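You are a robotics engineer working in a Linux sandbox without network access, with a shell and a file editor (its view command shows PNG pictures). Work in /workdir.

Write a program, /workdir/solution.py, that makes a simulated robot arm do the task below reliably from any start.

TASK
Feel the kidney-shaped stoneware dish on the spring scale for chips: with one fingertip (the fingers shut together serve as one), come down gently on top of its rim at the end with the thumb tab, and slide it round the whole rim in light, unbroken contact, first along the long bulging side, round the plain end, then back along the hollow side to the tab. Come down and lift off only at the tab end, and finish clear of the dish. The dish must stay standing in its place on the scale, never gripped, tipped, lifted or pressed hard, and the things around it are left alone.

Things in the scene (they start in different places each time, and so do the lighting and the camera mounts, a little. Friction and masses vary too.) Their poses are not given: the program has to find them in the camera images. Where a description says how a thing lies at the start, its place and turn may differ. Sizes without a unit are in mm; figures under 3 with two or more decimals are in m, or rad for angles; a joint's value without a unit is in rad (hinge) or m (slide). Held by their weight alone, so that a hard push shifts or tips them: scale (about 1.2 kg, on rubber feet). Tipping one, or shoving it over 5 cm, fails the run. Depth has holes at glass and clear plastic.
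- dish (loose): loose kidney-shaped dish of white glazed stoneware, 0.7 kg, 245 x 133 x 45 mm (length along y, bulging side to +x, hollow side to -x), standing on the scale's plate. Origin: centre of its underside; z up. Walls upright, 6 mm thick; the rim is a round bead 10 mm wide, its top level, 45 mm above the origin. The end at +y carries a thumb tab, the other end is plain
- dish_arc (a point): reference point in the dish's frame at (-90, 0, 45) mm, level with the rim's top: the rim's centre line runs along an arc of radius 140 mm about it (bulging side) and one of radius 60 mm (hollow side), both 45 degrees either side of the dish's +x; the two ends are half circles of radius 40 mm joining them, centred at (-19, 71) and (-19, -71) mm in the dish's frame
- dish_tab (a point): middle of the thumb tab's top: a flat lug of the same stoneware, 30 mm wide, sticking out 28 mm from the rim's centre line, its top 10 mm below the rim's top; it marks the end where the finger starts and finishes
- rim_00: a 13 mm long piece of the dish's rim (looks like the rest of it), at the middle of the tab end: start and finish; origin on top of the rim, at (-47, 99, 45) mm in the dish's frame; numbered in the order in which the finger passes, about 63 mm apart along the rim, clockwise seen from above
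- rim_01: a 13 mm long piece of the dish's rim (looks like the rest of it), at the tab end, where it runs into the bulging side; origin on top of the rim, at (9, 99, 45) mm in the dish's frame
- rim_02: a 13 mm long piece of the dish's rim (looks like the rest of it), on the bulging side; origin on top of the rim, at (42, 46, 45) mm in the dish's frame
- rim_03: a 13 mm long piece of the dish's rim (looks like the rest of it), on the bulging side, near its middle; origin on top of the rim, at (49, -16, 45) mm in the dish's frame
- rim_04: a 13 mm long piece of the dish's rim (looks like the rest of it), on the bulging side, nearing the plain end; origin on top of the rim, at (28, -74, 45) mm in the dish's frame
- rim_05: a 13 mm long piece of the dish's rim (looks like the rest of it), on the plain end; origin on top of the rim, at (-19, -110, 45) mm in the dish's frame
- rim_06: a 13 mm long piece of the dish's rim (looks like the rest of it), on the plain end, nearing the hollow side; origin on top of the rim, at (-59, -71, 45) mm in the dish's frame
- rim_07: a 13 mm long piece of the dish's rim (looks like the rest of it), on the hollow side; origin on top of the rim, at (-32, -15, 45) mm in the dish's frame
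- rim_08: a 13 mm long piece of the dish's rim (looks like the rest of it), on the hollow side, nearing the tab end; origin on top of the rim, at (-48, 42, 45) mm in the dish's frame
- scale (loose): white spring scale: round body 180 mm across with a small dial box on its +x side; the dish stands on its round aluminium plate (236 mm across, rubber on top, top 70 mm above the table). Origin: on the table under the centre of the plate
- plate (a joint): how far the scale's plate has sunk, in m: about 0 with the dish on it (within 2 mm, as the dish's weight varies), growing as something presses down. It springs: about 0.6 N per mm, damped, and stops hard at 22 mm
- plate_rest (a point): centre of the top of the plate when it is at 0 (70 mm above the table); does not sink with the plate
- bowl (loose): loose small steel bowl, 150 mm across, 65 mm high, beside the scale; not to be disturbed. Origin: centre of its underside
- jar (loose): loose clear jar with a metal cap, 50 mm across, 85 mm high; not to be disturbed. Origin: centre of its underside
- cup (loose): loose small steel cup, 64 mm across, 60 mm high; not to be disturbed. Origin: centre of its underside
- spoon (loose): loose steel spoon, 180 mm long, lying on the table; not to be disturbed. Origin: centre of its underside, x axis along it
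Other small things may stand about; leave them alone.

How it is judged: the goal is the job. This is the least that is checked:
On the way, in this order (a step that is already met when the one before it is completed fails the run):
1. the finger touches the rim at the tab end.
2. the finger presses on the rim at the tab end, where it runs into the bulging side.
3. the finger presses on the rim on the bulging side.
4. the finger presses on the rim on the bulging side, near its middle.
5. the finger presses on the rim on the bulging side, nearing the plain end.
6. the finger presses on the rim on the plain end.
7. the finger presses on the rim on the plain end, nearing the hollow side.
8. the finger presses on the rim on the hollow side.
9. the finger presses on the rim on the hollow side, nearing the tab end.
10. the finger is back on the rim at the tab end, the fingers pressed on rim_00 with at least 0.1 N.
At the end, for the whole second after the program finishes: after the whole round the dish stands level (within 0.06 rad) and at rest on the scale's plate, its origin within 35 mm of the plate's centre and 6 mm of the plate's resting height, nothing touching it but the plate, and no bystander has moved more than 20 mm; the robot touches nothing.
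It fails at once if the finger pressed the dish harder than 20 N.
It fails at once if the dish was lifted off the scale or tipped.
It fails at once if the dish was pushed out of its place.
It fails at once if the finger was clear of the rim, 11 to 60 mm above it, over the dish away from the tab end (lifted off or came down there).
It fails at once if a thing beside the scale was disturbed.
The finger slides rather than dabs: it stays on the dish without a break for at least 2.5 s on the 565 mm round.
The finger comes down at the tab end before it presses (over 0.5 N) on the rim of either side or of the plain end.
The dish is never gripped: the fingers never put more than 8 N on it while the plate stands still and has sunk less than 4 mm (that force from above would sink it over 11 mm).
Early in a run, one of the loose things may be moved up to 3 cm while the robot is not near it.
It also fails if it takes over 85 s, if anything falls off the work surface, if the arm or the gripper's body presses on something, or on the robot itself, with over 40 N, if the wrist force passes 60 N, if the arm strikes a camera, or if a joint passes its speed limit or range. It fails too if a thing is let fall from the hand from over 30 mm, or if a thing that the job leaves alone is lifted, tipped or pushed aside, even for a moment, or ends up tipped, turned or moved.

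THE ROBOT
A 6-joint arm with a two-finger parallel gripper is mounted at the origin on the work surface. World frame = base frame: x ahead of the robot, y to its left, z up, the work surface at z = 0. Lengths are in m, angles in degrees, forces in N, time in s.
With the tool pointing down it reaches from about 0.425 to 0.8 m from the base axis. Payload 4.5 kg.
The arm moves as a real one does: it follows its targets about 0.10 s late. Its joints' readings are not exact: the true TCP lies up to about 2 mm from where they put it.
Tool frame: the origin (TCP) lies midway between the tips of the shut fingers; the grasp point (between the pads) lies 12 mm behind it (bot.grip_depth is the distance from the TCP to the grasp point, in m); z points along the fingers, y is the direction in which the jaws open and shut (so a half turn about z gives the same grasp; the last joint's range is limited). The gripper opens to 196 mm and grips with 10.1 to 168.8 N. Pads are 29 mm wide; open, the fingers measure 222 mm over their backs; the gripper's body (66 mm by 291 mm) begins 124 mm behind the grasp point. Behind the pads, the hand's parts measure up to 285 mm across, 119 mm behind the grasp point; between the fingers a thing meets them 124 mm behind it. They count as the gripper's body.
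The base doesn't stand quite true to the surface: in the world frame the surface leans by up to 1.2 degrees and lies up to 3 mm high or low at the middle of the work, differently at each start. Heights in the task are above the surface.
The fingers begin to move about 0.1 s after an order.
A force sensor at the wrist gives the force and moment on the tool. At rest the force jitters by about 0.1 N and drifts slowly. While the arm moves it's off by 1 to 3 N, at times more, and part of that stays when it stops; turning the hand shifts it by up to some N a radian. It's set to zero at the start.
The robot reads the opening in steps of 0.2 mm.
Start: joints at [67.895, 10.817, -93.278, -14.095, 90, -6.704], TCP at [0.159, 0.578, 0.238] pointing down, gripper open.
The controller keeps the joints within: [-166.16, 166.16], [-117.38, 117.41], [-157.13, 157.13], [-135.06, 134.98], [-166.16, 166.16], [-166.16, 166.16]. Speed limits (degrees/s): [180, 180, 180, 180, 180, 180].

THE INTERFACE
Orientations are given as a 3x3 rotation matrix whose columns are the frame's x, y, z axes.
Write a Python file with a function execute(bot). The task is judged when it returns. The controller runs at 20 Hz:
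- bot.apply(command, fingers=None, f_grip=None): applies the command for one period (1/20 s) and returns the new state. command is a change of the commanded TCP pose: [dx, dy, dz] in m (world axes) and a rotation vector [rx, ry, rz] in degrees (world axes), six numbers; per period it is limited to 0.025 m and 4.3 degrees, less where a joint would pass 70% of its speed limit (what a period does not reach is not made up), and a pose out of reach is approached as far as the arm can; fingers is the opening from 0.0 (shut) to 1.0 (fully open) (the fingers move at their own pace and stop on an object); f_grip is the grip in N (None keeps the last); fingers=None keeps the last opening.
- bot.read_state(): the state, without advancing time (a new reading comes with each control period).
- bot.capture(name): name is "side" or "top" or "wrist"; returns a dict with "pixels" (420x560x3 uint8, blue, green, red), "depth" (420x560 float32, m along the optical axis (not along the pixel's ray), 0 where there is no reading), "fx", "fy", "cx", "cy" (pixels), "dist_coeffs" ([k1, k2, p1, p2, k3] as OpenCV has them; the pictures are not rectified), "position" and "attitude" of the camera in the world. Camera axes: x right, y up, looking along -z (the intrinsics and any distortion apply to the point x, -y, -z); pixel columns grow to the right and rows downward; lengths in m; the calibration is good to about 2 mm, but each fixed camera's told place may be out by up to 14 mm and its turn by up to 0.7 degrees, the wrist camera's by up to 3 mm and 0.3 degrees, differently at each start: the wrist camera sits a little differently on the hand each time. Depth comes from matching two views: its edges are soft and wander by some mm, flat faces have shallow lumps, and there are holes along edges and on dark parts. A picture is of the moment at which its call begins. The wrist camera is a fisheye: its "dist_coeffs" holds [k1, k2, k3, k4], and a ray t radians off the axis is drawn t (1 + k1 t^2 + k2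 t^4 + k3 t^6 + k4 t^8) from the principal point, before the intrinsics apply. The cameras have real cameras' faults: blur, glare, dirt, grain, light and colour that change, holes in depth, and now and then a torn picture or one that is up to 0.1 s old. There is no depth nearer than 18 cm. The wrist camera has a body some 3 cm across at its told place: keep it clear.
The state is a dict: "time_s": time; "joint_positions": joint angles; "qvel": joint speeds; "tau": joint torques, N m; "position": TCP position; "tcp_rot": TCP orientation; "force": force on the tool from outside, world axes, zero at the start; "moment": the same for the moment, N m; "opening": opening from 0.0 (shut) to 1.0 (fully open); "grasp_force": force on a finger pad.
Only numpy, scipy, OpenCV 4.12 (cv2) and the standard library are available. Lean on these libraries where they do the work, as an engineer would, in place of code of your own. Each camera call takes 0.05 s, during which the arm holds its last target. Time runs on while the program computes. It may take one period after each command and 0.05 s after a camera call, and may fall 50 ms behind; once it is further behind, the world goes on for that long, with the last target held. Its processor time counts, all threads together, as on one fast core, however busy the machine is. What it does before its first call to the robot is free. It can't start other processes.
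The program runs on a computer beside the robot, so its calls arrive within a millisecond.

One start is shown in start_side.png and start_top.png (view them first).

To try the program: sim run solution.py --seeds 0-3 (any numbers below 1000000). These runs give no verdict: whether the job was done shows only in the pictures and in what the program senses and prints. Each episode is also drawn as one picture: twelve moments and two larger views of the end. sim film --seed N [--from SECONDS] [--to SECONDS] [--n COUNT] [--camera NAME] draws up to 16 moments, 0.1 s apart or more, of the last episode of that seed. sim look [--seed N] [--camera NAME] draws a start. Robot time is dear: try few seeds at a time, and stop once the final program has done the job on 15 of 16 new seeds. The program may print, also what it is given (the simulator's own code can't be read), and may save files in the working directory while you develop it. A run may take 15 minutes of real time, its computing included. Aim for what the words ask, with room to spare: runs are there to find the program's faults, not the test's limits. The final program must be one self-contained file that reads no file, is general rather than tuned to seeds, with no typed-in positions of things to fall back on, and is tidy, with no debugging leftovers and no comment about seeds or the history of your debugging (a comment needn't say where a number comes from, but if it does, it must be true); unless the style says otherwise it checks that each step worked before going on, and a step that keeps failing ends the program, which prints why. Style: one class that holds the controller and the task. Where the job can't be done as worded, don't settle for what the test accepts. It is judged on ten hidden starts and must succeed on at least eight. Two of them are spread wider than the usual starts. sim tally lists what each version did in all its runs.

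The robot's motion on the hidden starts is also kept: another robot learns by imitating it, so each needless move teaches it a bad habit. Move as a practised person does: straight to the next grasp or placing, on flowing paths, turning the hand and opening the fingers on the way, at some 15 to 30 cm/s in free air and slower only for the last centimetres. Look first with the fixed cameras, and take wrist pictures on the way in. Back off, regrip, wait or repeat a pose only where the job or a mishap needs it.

View /workdir/start_side.png

View /workdir/start_top.png

```bash
cd /workdir; ls -la; sim --help; sim run --help; sim film --help; nproc; python3 -c "import matplotlib; print('mpl')"
```

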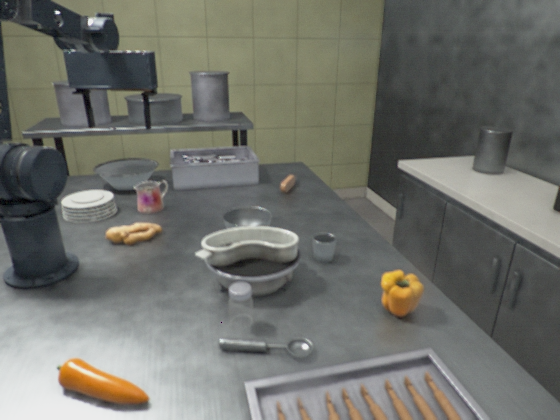

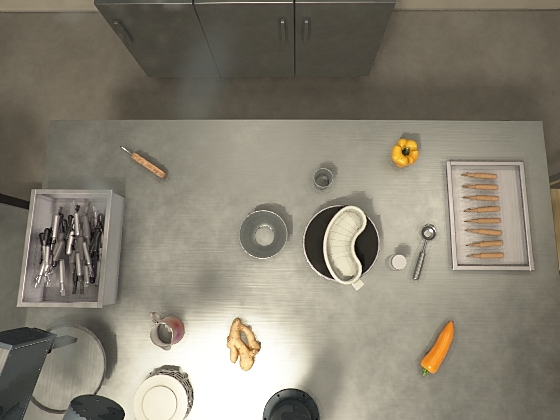

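```text
total 612
drwxr-xr-x  3 agent agent   4096 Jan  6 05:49 .
drwxr-xr-x 23 root  root    4096 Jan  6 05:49 ..
drwxr-xr-x  2 agent agent   4096 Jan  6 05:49 pics
-rw-r--r--  1 agent agent 325247 Jan  1  1970 start_side.png
-rw-r--r--  1 agent agent 283624 Jan  1  1970 start_top.png
usage: sim [-h] {run,look,film,tally} ...

positional arguments:
  {run,look,film,tally}

options:
  -h, --help            show this help message and exit
usage: sim run [-h] [--seeds SEEDS] [--film] program

positional arguments:
  program

options:
  -h, --help     show this help message and exit
  --seeds SEEDS
  --film
usage: sim film [-h] [--seed SEED] [--from START] [--to STOP] [--n N]
                [--camera CAMERA]

options:
  -h, --help       show this help message and exit
  --seed SEED
  --from START
  --to STOP
  --n N
  --camera CAMERA
4
Traceback (most recent call last):
  File "<string>", line 1, in <module>
    import matplotlib; print('mpl')
    ^^^^^^^^^^^^^^^^^
ModuleNotFoundError: No module named 'matplotlib'
```

```bash
cd /workdir; mkdir -p data; cat > probe.py <<'E'
import pickle, numpy as np, time
def execute(bot):
    d={n:bot.capture(n) for n in ("top","side","wrist")}
    d['state']=bot.read_state()
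    key="%.4f"%d['top']['position'][0]
    pickle.dump(d,open('/workdir/data/p_%s.pkl'%key,'wb'))
    np.set_printoptions(precision=4,suppress=True)
    print(key)
    for n in ("top","side","wrist"):
        print(n,{k:v for k,v in d[n].items() if k not in('pixels','depth')})
    print(d['state'],bot.grip_depth)
E
sim run probe.py --seeds 0-5; ls pics data
```

```text
seed 0: ran (1.45 s)
  peaks (forces smoothed over 0.04 s; joint_speed as a share of its limit): {'wrist_N': 0.03, 'joint_speed': 0.0}
  printed:
    0.4101
    top {'fx': 377.475, 'fy': 377.06666666666666, 'cx': 287.94083333333333, 'cy': 210.02499999999998, 'dist_coeffs': array([-0.0546,  0.0641,  0.0003, -0.    , -0.0207]), 'position': array([ 0.4101, -0.0255,  1.2348]), 'attitude': array([[ 0.0052,  0.9828, -0.1844],
           [-0.9999,  0.0031, -0.0117],
           [-0.0109,  0.1844,  0.9828]])}
    side {'fx': 403.42750000000007, 'fy': 403.2991666666667, 'cx': 281.775, 'cy': 209.22583333333333, 'dist_coeffs': array([ 0.0076, -0.0499, -0.0001, -0.0005,  0.0331]), 'position': array([ 0.3712, -1.0387,  0.5606]), 'attitude': array([[ 0.9691,  0.1197, -0.2155],
           [-0.2455,  0.3883, -0.8882],
           [-0.0226,  0.9137,  0.4057]])}
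    wrist {'fx': 216.56599999999997, 'fy': 216.65349999999998, 'cx': 279.0905, 'cy': 212.50300000000001, 'dist_coeffs': array([-0.0203, -0.0004, -0.0003, -0.0003]), 'position': array([0.1734, 0.6552, 0.4824]), 'attitude': array([[ 0.9641,  0.2591,  0.0585],
           [-0.2657,  0.9412,  0.2087],
           [-0.001 , -0.2167,  0.9762]])}
    {'time_s': 0.15, 'joint_positions': array([ 67.896 ,  10.8455, -93.3217, -14.0729,  89.9999,  -6.7037]), 'qvel': array([-0.0869, -0.0335, -0.1077,  0.008 , -0.041 , -0.0123]), 'tau': array([ -0.1078, -37.7965,  29.1137,  -8.1486,   0.0026,   0.0131]), 'position': array([0.1592, 0.5781, 0.2377]), 'tcp_rot': array([[ 0.2656,  0.9641, -0.0006],
           [ 0.9641, -0.2656, -0.0015],
           [-0.0016, -0.0002, -1.    ]]), 'force': array([-0.017 ,  0.1225, -0.0931]), 'moment': array([ 0.001 ,  0.0102, -0.0115]), 'grasp_force': 0.0, 'opening': 1.0003053435114504} 0.0115
seed 1: ran (1.45 s)
  peaks (forces smoothed over 0.04 s; joint_speed as a share of its limit): {'wrist_N': 0.03, 'joint_speed': 0.0}
  printed:
    0.4191
    top {'fx': 377.475, 'fy': 377.06666666666666, 'cx': 287.94083333333333, 'cy': 210.02499999999998, 'dist_coeffs': array([-0.0546,  0.0641,  0.0003, -0.    , -0.0207]), 'position': array([0.4191, 0.0132, 1.211 ]), 'attitude': array([[ 0.0148,  0.9845, -0.1748],
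           [-0.9996,  0.0185,  0.0198],
           [ 0.0227,  0.1744,  0.9844]])}
    side {'fx': 403.42750000000007, 'fy': 403.2991666666667, 'cx': 281.775, 'cy': 209.22583333333333, 'dist_coeffs': array([ 0.0076, -0.0499, -0.0001, -0.0005,  0.0331]), 'position': array([ 0.3971, -1.0351,  0.5708]), 'attitude': array([[ 0.9761,  0.1116, -0.1864],
           [-0.2157,  0.3967, -0.8922],
           [-0.0257,  0.9111,  0.4113]])}
    wrist {'fx': 216.56599999999997, 'fy': 216.65349999999998, 'cx': 279.0905, 'cy': 212.50300000000001, 'dist_coeffs': array([-0.0203, -0.0004, -0.0003, -0.0003]), 'position': array([0.1733, 0.6551, 0.4827]), 'attitude': array([[ 0.9641,  0.2592,  0.0584],
           [-0.2657,  0.9413,  0.2083],
           [-0.0009, -0.2163,  0.9763]])}
    {'time_s': 0.15, 'joint_positions': array([ 67.8956,  10.8182, -93.3218, -14.0731,  90.0004,  -6.7034]), 'qvel': array([-0.0359, -0.0057,  0.0371, -0.1255, -0.0465,  0.0068]), 'tau': array([ -0.6195, -42.7088,  29.2917,  -8.2026,  -0.0371,  -0.0133]), 'position': array([0.1592, 0.5781, 0.238 ]), 'tcp_rot': array([[ 0.2656,  0.9641, -0.0004],
           [ 0.9641, -0.2656, -0.0011],
           [-0.0012, -0.0001, -1.    ]]), 'force': array([ 0.0982,  0.0471, -0.0085]), 'moment': array([ 0.    , -0.0092,  0.0157]), 'grasp_force': 0.0, 'opening': 1.0003053435114504} 0.0115
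seed 2: ran (1.45 s)
  peaks (forces smoothed over 0.04 s; joint_speed as a share of its limit): {'wrist_N': 0.03, 'joint_speed': 0.0}
  printed:
    0.3996
    top {'fx': 377.475, 'fy': 377.06666666666666, 'cx': 287.94083333333333, 'cy': 210.02499999999998, 'dist_coeffs': array([-0.0546,  0.0641,  0.0003, -0.    , -0.0207]), 'position': array([ 0.3996, -0.0375,  1.2162]), 'attitude': array([[ 0.0012,  0.9813, -0.1924],
           [-0.9989, -0.0078, -0.046 ],
           [-0.0467,  0.1922,  0.9802]])}
    side {'fx': 403.42750000000007, 'fy': 403.2991666666667, 'cx': 281.775, 'cy': 209.22583333333333, 'dist_coeffs': array([ 0.0076, -0.0499, -0.0001, -0.0005,  0.0331]), 'position': array([ 0.3729, -1.0278,  0.56  ]), 'attitude': array([[ 0.9739,  0.0612, -0.2186],
           [-0.2253,  0.3777, -0.8981],
           [ 0.0276,  0.9239,  0.3816]])}
    wrist {'fx': 216.56599999999997, 'fy': 216.65349999999998, 'cx': 279.0905, 'cy': 212.50300000000001, 'dist_coeffs': array([-0.0203, -0.0004, -0.0003, -0.0003]), 'position': array([0.1734, 0.6552, 0.4824]), 'attitude': array([[ 0.9641,  0.2591,  0.0585],
           [-0.2657,  0.9412,  0.2087],
           [-0.001 , -0.2167,  0.9762]])}
    {'time_s': 0.15, 'joint_positions': array([ 67.8961,  10.8451, -93.3211, -14.0738,  90.0004,  -6.7038]), 'qvel': array([ 0.2232,  0.0265, -0.1311,  0.0825,  0.0407,  0.0486]), 'tau': array([ -0.0015, -37.9141,  29.0578,  -8.1328,   0.0075,   0.0001]), 'position': array([0.1592, 0.5781, 0.2377]), 'tcp_rot': array([[ 0.2656,  0.9641, -0.0006],
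           [ 0.9641, -0.2656, -0.0015],
           [-0.0016, -0.0002, -1.    ]]), 'force': array([-0.0763,  0.0168,  0.0729]), 'moment': array([-0.0061, -0.0169,  0.0092]), 'grasp_force': 0.0, 'opening': 1.0003053435114504} 0.0115
seed 3: ran (1.45 s)
  peaks (forces smoothed over 0.04 s; joint_speed as a share of its limit): {'wrist_N': 0.04, 'joint_speed': 0.0}
  printed:
    0.4072
    top {'fx': 377.475, 'fy': 377.06666666666666, 'cx': 287.94083333333333, 'cy': 210.02499999999998, 'dist_coeffs': array([-0.0546,  0.0641,  0.0003, -0.    , -0.0207]), 'position': array([ 0.4072, -0.0308,  1.2426]), 'attitude': array([[ 0.0151,  0.9863, -0.1644],
           [-0.9999,  0.0141, -0.0074],
           [-0.005 ,  0.1645,  0.9864]])}
    side {'fx': 403.42750000000007, 'fy': 403.2991666666667, 'cx': 281.775, 'cy': 209.22583333333333, 'dist_coeffs': array([ 0.0076, -0.0499, -0.0001, -0.0005,  0.0331]), 'position': array([ 0.3772, -1.0174,  0.5529]), 'attitude': array([[ 0.9772,  0.056 , -0.2048],
           [-0.2095,  0.41  , -0.8877],
           [ 0.0343,  0.9104,  0.4124]])}
    wrist {'fx': 216.56599999999997, 'fy': 216.65349999999998, 'cx': 279.0905, 'cy': 212.50300000000001, 'dist_coeffs': array([-0.0203, -0.0004, -0.0003, -0.0003]), 'position': array([0.1734, 0.6551, 0.4827]), 'attitude': array([[ 0.9641,  0.2592,  0.0583],
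           [-0.2657,  0.9413,  0.2083],
           [-0.0009, -0.2163,  0.9763]])}
    {'time_s': 0.15, 'joint_positions': array([ 67.8957,  10.8198, -93.3214, -14.0739,  89.9997,  -6.7043]), 'qvel': array([-0.0474, -0.0682, -0.1001, -0.0622,  0.059 ,  0.0597]), 'tau': array([  0.7136, -43.4058,  29.1176,  -8.1401,   0.0572,   0.0017]), 'position': array([0.1592, 0.5781, 0.238 ]), 'tcp_rot': array([[ 0.2656,  0.9641, -0.0004],
           [ 0.9641, -0.2656, -0.0011],
           [-0.0012, -0.0001, -1.    ]]), 'force': array([ 0.0262, -0.0284, -0.1192]), 'moment': array([ 0.0005, -0.0014, -0.0154]), 'grasp_force': 0.0, 'opening': 1.0003053435114504} 0.0115
seed 4: ran (1.45 s)
  peaks (forces smoothed over 0.04 s; joint_speed as a share of its limit): {'wrist_N': 0.05, 'joint_speed': 0.0}
  printed:
    0.4319
    top {'fx': 377.475, 'fy': 377.06666666666666, 'cx': 287.94083333333333, 'cy': 210.02499999999998, 'dist_coeffs': array([-0.0546,  0.0641,  0.0003, -0.    , -0.0207]), 'position': array([ 0.4319, -0.0141,  1.2333]), 'attitude': array([[-0.0323,  0.9843, -0.1735],
           [-0.9995, -0.0322,  0.0033],
           [-0.0023,  0.1735,  0.9848]])}
    side {'fx': 403.42750000000007, 'fy': 403.2991666666667, 'cx': 281.775, 'cy': 209.22583333333333, 'dist_coeffs': array([ 0.0076, -0.0499, -0.0001, -0.0005,  0.0331]), 'position': array([ 0.3706, -1.025 ,  0.5739]), 'attitude': array([[ 0.9635,  0.1418, -0.2269],
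           [-0.2655,  0.4018, -0.8764],
           [-0.0332,  0.9047,  0.4248]])}
    wrist {'fx': 216.56599999999997, 'fy': 216.65349999999998, 'cx': 279.0905, 'cy': 212.50300000000001, 'dist_coeffs': array([-0.0203, -0.0004, -0.0003, -0.0003]), 'position': array([0.1733, 0.6551, 0.4827]), 'attitude': array([[ 0.9641,  0.2592,  0.0584],
           [-0.2657,  0.9413,  0.2083],
           [-0.0009, -0.2163,  0.9763]])}
    {'time_s': 0.15, 'joint_positions': array([ 67.8958,  10.8186, -93.3212, -14.0722,  89.9999,  -6.7043]), 'qvel': array([-0.0295, -0.0589,  0.0488, -0.0097,  0.0882, -0.0268]), 'tau': array([ -0.4423, -42.6696,  29.2826,  -8.2088,  -0.0453,  -0.017 ]), 'position': array([0.1592, 0.5781, 0.238 ]), 'tcp_rot': array([[ 0.2656,  0.9641, -0.0004],
           [ 0.9641, -0.2656, -0.0011],
           [-0.0012, -0.0001, -1.    ]]), 'force': array([ 0.0907, -0.0833,  0.2105]), 'moment': array([-0.0091,  0.0003,  0.008 ]), 'grasp_force': 0.0, 'opening': 1.0003053435114504} 0.0115
seed 5: ran (1.45 s)
  peaks (forces smoothed over 0.04 s; joint_speed as a share of its limit): {'wrist_N': 0.03, 'joint_speed': 0.0}
  printed:
    0.4076
    top {'fx': 377.475, 'fy': 377.06666666666666, 'cx': 287.94083333333333, 'cy': 210.02499999999998, 'dist_coeffs': array([-0.0546,  0.0641,  0.0003, -0.    , -0.0207]), 'position': array([ 0.4076, -0.0329,  1.2369]), 'attitude': array([[-0.0123,  0.9841, -0.1771],
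           [-0.9999, -0.0141, -0.0091],
           [-0.0114,  0.177 ,  0.9841]])}
    side {'fx': 403.42750000000007, 'fy': 403.2991666666667, 'cx': 281.775, 'cy': 209.22583333333333, 'dist_coeffs': array([ 0.0076, -0.0499, -0.0001, -0.0005,  0.0331]), 'position': array([ 0.3735, -1.0469,  0.5702]), 'attitude': array([[ 0.9765,  0.0995, -0.1912],
           [-0.2148,  0.3775, -0.9007],
           [-0.0174,  0.9206,  0.39  ]])}
    wrist {'fx': 216.56599999999997, 'fy': 216.65349999999998, 'cx': 279.0905, 'cy': 212.50300000000001, 'dist_coeffs': array([-0.0203, -0.0004, -0.0003, -0.0003]), 'position': array([0.1734, 0.6551, 0.4827]), 'attitude': array([[ 0.9641,  0.2592,  0.0583],
           [-0.2657,  0.9413,  0.2083],
           [-0.0009, -0.2163,  0.9763]])}
    {'time_s': 0.15, 'joint_positions': array([ 67.8959,  10.8192, -93.3218, -14.0731,  90.0012,  -6.7033]), 'qvel': array([ 0.0479, -0.0655,  0.0673, -0.1094,  0.0541,  0.0886]), 'tau': array([ -0.1705, -43.5331,  29.083 ,  -8.1211,   0.0092,  -0.0113]), 'position': array([0.1592, 0.5781, 0.238 ]), 'tcp_rot': array([[ 0.2656,  0.9641, -0.0005],
           [ 0.9641, -0.2656, -0.0011],
           [-0.0012, -0.0002, -1.    ]]), 'force': array([-0.1474, -0.2054,  0.11  ]), 'moment': array([-0.0102, -0.0096, -0.0018]), 'grasp_force': 0.0, 'opening': 1.0003053435114504} 0.0115
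6 run
data:
p_0.3996.pkl
p_0.4072.pkl
p_0.4076.pkl
p_0.4101.pkl
p_0.4191.pkl
p_0.4319.pkl

pics:
```

```bash
cd /workdir; cat > viz.py <<'E'
import pickle,glob,numpy as np,cv2
def cloud(c,fish=False):
    v,u=np.mgrid[:420,:560].astype(np.float32)
    K=np.array([[c['fx'],0,c['cx']],[0,c['fy'],c['cy']],[0,0,1]])
    p=np.stack([u,v],-1).reshape(-1,1,2)
    n=(cv2.fisheye.undistortPoints if fish else cv2.undistortPoints)(p,K,np.array(c['dist_coeffs'])).reshape(420,560,2)
    r=np.dstack([n[...,0],-n[...,1],-np.ones((420,560))])
    return (r*c['depth'][...,None])@c['attitude'].T+c['position']
if __name__=='__main__':
  rows=[]
  for f in sorted(glob.glob('data/p_*')):
    d=pickle.load(open(f,'rb'));c=d['top'];P=cloud(c)
    h=cv2.applyColorMap(np.clip((P[...,2]+.02)/.17*255,0,255).astype(np.uint8),cv2.COLORMAP_TURBO);h[c['depth']==0]=0
    rows.append(cv2.resize(np.hstack([c['pixels'][140:340,170:430],h[140:340,170:430]]),None,fx=1.8,fy=1.8))
  cv2.imwrite('v.png',np.vstack([np.hstack(rows[i:i+2]) for i in (0,2,4)]))
  cv2.imwrite('w.png',d['wrist']['pixels'])
E
python3 viz.py
```

View /workdir/v.png

View /workdir/w.png

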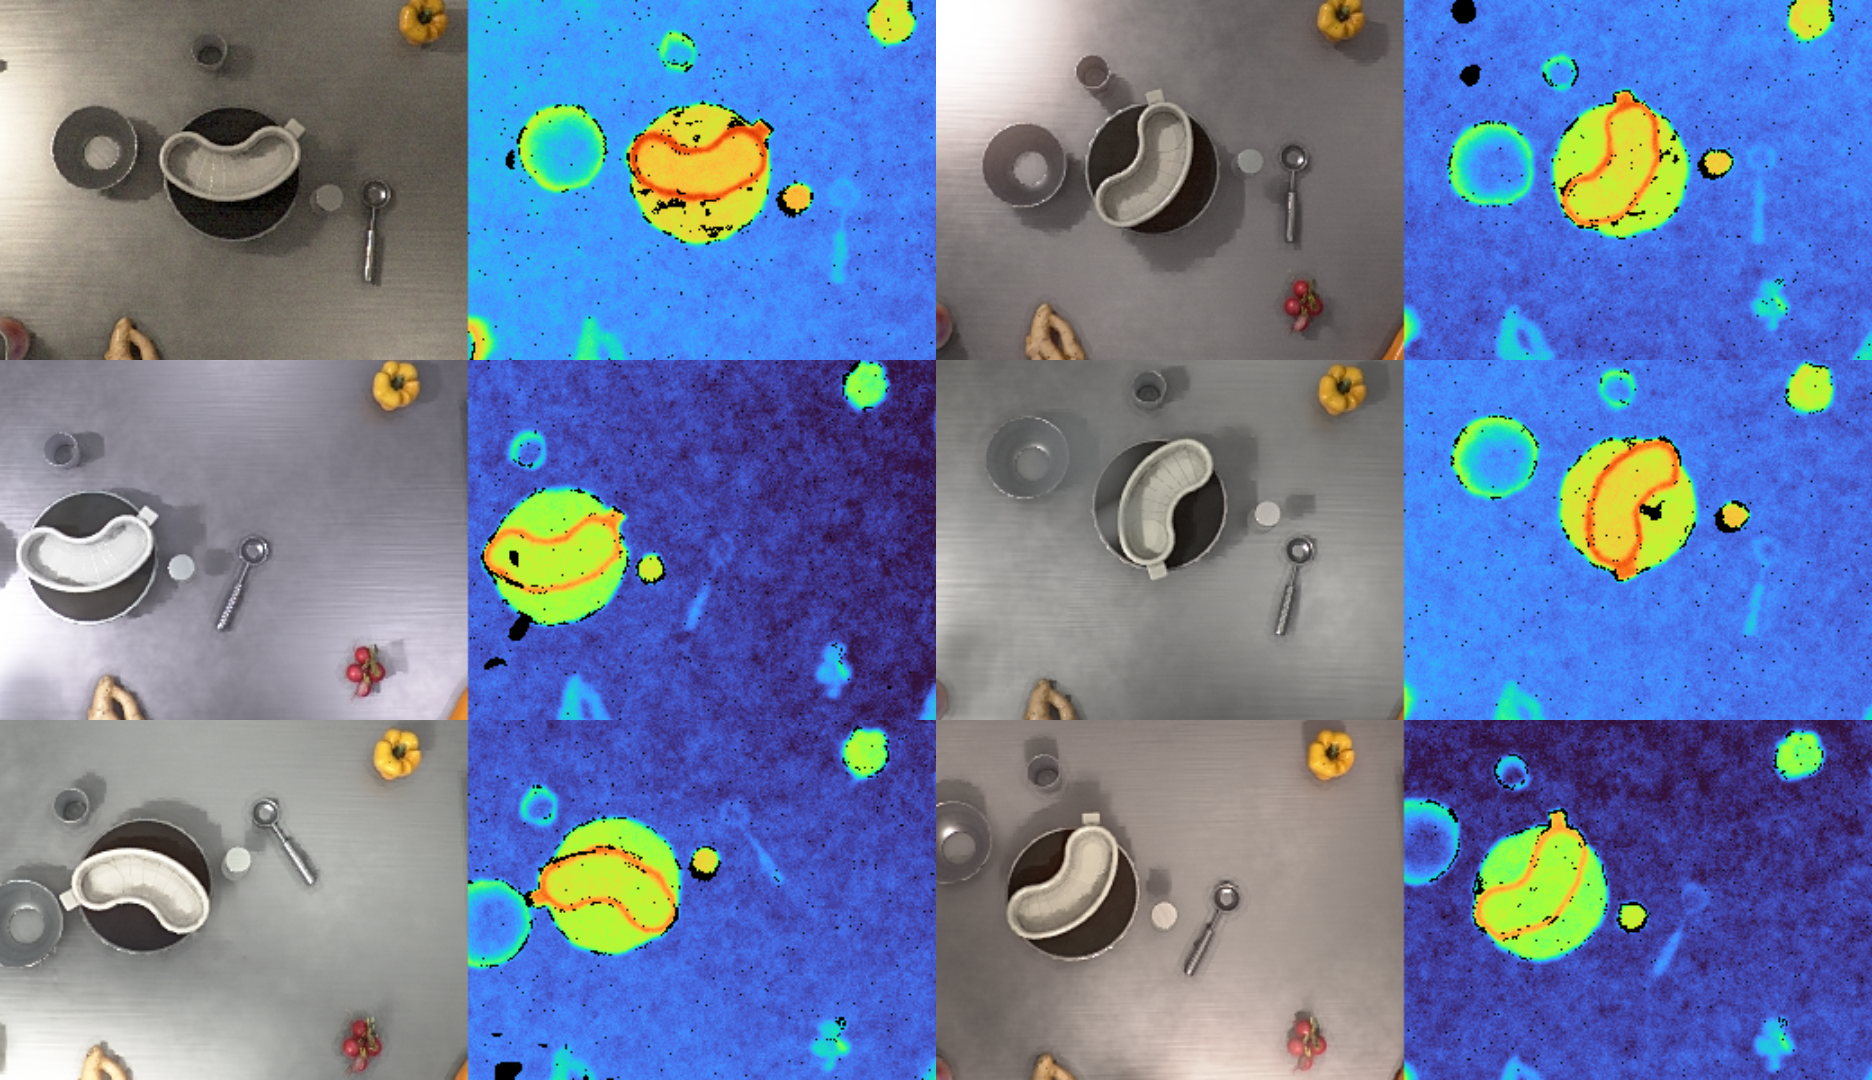

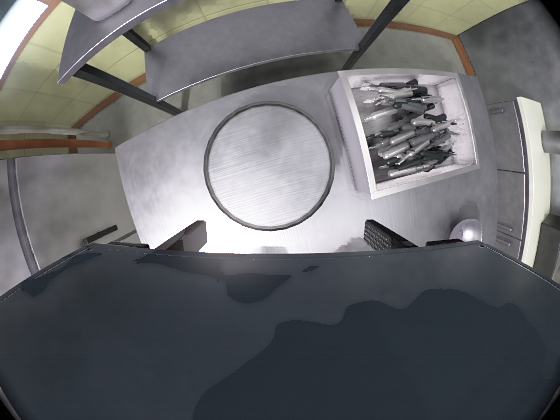

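```bash
cd /workdir; cat > per.py <<'E'
import numpy as np, cv2
from scipy.optimize import least_squares
from scipy.spatial.transform import Rotation
ARC=np.array([-.09,0]);CELL=.004
def rim_offset(xy):
    q=xy-ARC
    a=np.clip(np.arctan2(q[...,1],q[...,0]),-np.pi/4,np.pi/4)
    return np.hypot(q[...,0]-.1*np.cos(a),q[...,1]-.1*np.sin(a))-.04
def rot2(a): return np.array([[np.cos(a),-np.sin(a)],[np.sin(a),np.cos(a)]])
def table(P):
    P=P[(abs(P[:,2])<.05)];P=P[::max(1,len(P)//4000)]
    A=np.c_[P[:,:2],np.ones(len(P))];pl=np.array([0,0,np.median(P[:,2])])
    for tol in(.025,.012,.006,.004,.004):
        k=abs(P[:,2]-A@pl)<tol;pl=np.linalg.lstsq(A[k],P[k,2],rcond=None)[0]
    return pl
g=np.arange(-36,37)*CELL;G=np.stack(np.meshgrid(g,g,indexing='ij'),-1)
YAWS=np.radians(np.arange(0,360,6))
def tpl(y):
    d=abs(rim_offset(G@rot2(y)));on=d<.005;off=(d>.014)&(d<.028)
    return (on/on.sum()-off/off.sum()).astype(np.float32)
T=[tpl(y) for y in YAWS]
def find(P):
    P=P[(P[:,0]>.25)&(P[:,0]<.9)&(abs(P[:,1])<.5)]
    pl=table(P);h=P[:,2]-P[:,:2]@pl[:2]-pl[2]
    k=(h>.097)&(h<.13);R=P[k,:2];h=h[k]
    lo=R.min(0)-.15;ij=np.rint((R-lo)/CELL).astype(int);M=np.zeros(ij.max(0)+38,np.float32);M[ij[:,0],ij[:,1]]=1
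    best=max((cv2.minMaxLoc(cv2.matchTemplate(M,t,cv2.TM_CCORR))[1::2]+(y,) for t,y in zip(T,YAWS)))
    x=np.r_[lo+(np.array(best[1][::-1])+36)*CELL,best[2]]
    f=lambda x,R:rim_offset((R-x[:2])@rot2(x[2]))
    k=abs(f(x,R))<.012
    s=least_squares(f,x,args=(R[k],),loss='soft_l1',f_scale=.004)
    return best[0],s.x,pl,np.median(h[abs(f(s.x,R))<.002]),s.fun.std()
if __name__=='__main__':
    import glob,pickle,time,viz
    np.set_printoptions(precision=4,suppress=True);cv2.setNumThreads(1)
    for f in sorted(glob.glob('data/p_*')):
        c=pickle.load(open(f,'rb'))['top'];t=time.process_time();P=viz.cloud(c)[c['depth']>0];t1=time.process_time()
        print(f,*find(P),t1-t,time.process_time()-t1)
E
OMP_NUM_THREADS=1 python3 per.py
cat per.py | sed '/^if __name__/,$d' > probe2.py; sed -n '2,8p' viz.py >> probe2.py; cat >> probe2.py <<'E'
import pickle
def execute(bot):
    np.set_printoptions(precision=4,suppress=True)
    c=bot.capture('top');key="%.4f"%c['position'][0]
    sc,x,pl,_,_=find(cloud(c)[c['depth']>0])
    s=bot.read_state();p0=s['position'].copy();psi0=np.arctan2(s['tcp_rot'][1,0],s['tcp_rot'][0,0])
    tab=x[:2]+rot2(x[2])@[-.047,.099];d=x[:2]-tab;az=np.arctan2(tab[1],tab[0])
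    th=(np.arctan2(d[1],d[0])-az+np.pi)%(2*np.pi)-np.pi
    psi=az+th-np.clip(th,-1.1,1.1)
    a0=np.array([np.hypot(*p0[:2]),np.arctan2(p0[1],p0[0]),p0[2],psi0]);a1=np.array([np.hypot(*tab),az,.215,psi])
    cur=np.r_[p0,psi0];log=[];pics=[]
    def go(a):
        nonlocal cur
        n=np.array([a[0]*np.cos(a[1]),a[0]*np.sin(a[1]),a[2],a[3]]);d=n-cur;cur=n
        log.append((cur,bot.apply([*d[:3],0,0,np.degrees(d[3])],fingers=0.,f_grip=20)))
    for i in range(1,81):
        u=i/80;go(a0+(a1-a0)*(3*u*u-2*u**3))
        if i in(60,68,74,80): pics.append((bot.read_state(),bot.capture('wrist')))
    for i in range(10):go(a1)
    for i in range(2):pics.append((bot.read_state(),bot.capture('wrist')))
    for i in range(1,21):go(a1-[0,0,.003*i,0])
    for i in range(10):go(a1-[0,0,.06,0])
    for i in range(2):pics.append((bot.read_state(),bot.capture('wrist')))
    print(key,x,pl,cur,log[-1][1])
    pickle.dump((log,pics,bot.capture('side')),open('/workdir/data/w_%s.pkl'%key,'wb'))
E
sim run probe2.py --seeds 2-4
```

```text
data/p_0.3996.pkl 0.8128007054328918 [ 0.5469 -0.0171  3.2214] [0.0054 0.0175 0.0095] 0.10703952679750557 0.003984622863886272 0.08585312899999997 0.08067074899999993
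data/p_0.4072.pkl 0.7356132864952087 [ 0.5235 -0.0293  4.2173] [ 0.015  -0.0034 -0.0044] 0.10460878186415547 0.0033279876114950114 0.03913304500000003 0.053871790000000086
data/p_0.4076.pkl 0.6944681406021118 [0.492  0.1896 3.2844] [-0.0031  0.0173 -0.006 ] 0.10632502713260798 0.0035749316919006548 0.03751905700000013 0.06988472700000004
data/p_0.4101.pkl 0.7765945196151733 [ 0.6029 -0.0248  1.1029] [-0.0059  0.0113  0.0098] 0.10714678371026166 0.0034545399966595123 0.042833189999999854 0.073698504
data/p_0.4191.pkl 0.6691888570785522 [0.5524 0.104  6.0417] [-0.0191  0.0087  0.0088] 0.10478953536568891 0.00372801928798812 0.04167079499999993 0.07100432899999998
data/p_0.4319.pkl 0.7356048822402954 [0.5649 0.1149 3.9371] [-0.0165 -0.0008 -0.0012] 0.1065201050182015 0.0037517590200710875 0.043195808999999974 0.076686598
seed 2: ran (7.8 s)
  peaks (forces smoothed over 0.04 s; joint_speed as a share of its limit): {'wrist_N': 4.66, 'joint_speed': 0.18}
  printed:
    0.3996 [ 0.5469 -0.0171  3.2214] [0.0054 0.0175 0.0095] [ 0.6017 -0.112   0.155   0.9938] {'time_s': 6.35, 'joint_positions': array([ -17.0795,   17.2229, -101.3008,  -28.5181,   89.9972,  -74.0207]), 'qvel': array([-0.0462, -0.0182, -0.0482, -0.0374, -0.0777, -0.0297]), 'tau': array([ -2.4421, -37.5087,  26.3491,  -9.1081,   0.3333,  -0.224 ]), 'position': array([ 0.6018, -0.1116,  0.1557]), 'tcp_rot': array([[ 0.5455,  0.8381, -0.0001],
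           [ 0.8381, -0.5455, -0.    ],
           [-0.0001, -0.0001, -1.    ]]), 'force': array([-0.0756,  0.1057,  0.2024]), 'moment': array([-0.0186,  0.0072,  0.0031]), 'grasp_force': 0.0, 'opening': 0.0019236641221374046}
seed 3: ran (7.8 s)
  peaks (forces smoothed over 0.04 s; joint_speed as a share of its limit): {'wrist_N': 4.33, 'joint_speed': 0.24}
  printed:
    0.4072 [ 0.5235 -0.0293  4.2173] [ 0.015  -0.0034 -0.0044] [ 0.633  -0.035   0.155  -2.0934] {'time_s': 6.35, 'joint_positions': array([ -9.4712,  20.2762, -96.9661, -27.2358,  89.9998, 110.4776]), 'qvel': array([-0.0567,  0.0472, -0.0037, -0.0997, -0.0233,  0.0856]), 'tau': array([ -2.1644, -40.6127,  26.3336,  -9.0244,   0.3433,   0.1993]), 'position': array([ 0.6331, -0.0346,  0.1554]), 'tcp_rot': array([[-0.4992, -0.8665, -0.0001],
           [-0.8665,  0.4992,  0.    ],
           [ 0.    ,  0.0001, -1.    ]]), 'force': array([-0.2883,  0.1019, -0.3349]), 'moment': array([0.0156, 0.0205, 0.008 ]), 'grasp_force': 0.0, 'opening': 0.0019236641221374046}
seed 4: ran (7.8 s)
  peaks (forces smoothed over 0.04 s; joint_speed as a share of its limit): {'wrist_N': 4.01, 'joint_speed': 0.19}
  printed:
    0.4319 [0.5649 0.1149 3.9371] [-0.0165 -0.0008 -0.0012] [0.6685 0.0792 0.155  1.7095] {'time_s': 6.35, 'joint_positions': array([  0.8151,  25.7444, -88.6411, -24.3763,  90.004 , -97.1304]), 'qvel': array([ 0.0031,  0.0461,  0.0786,  0.1682, -0.0269, -0.0466]), 'tau': array([ -1.9761, -44.3303,  27.258 ,  -9.1383,   0.2849,  -0.2166]), 'position': array([0.6687, 0.0796, 0.1554]), 'tcp_rot': array([[-0.1382,  0.9904, -0.0002],
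           [ 0.9904,  0.1382,  0.0001],
           [ 0.0001, -0.0001, -1.    ]]), 'force': array([ 0.042 , -0.1582, -0.0147]), 'moment': array([-0.029 , -0.0025,  0.0142]), 'grasp_force': 0.0, 'opening': 0.0019236641221374046}
seed 2 drawn, picture: /workdir/pics/film_9_2.png
seed 3 drawn, picture: /workdir/pics/film_9_3.png
seed 4 drawn, picture: /workdir/pics/film_9_4.png
3 run
```

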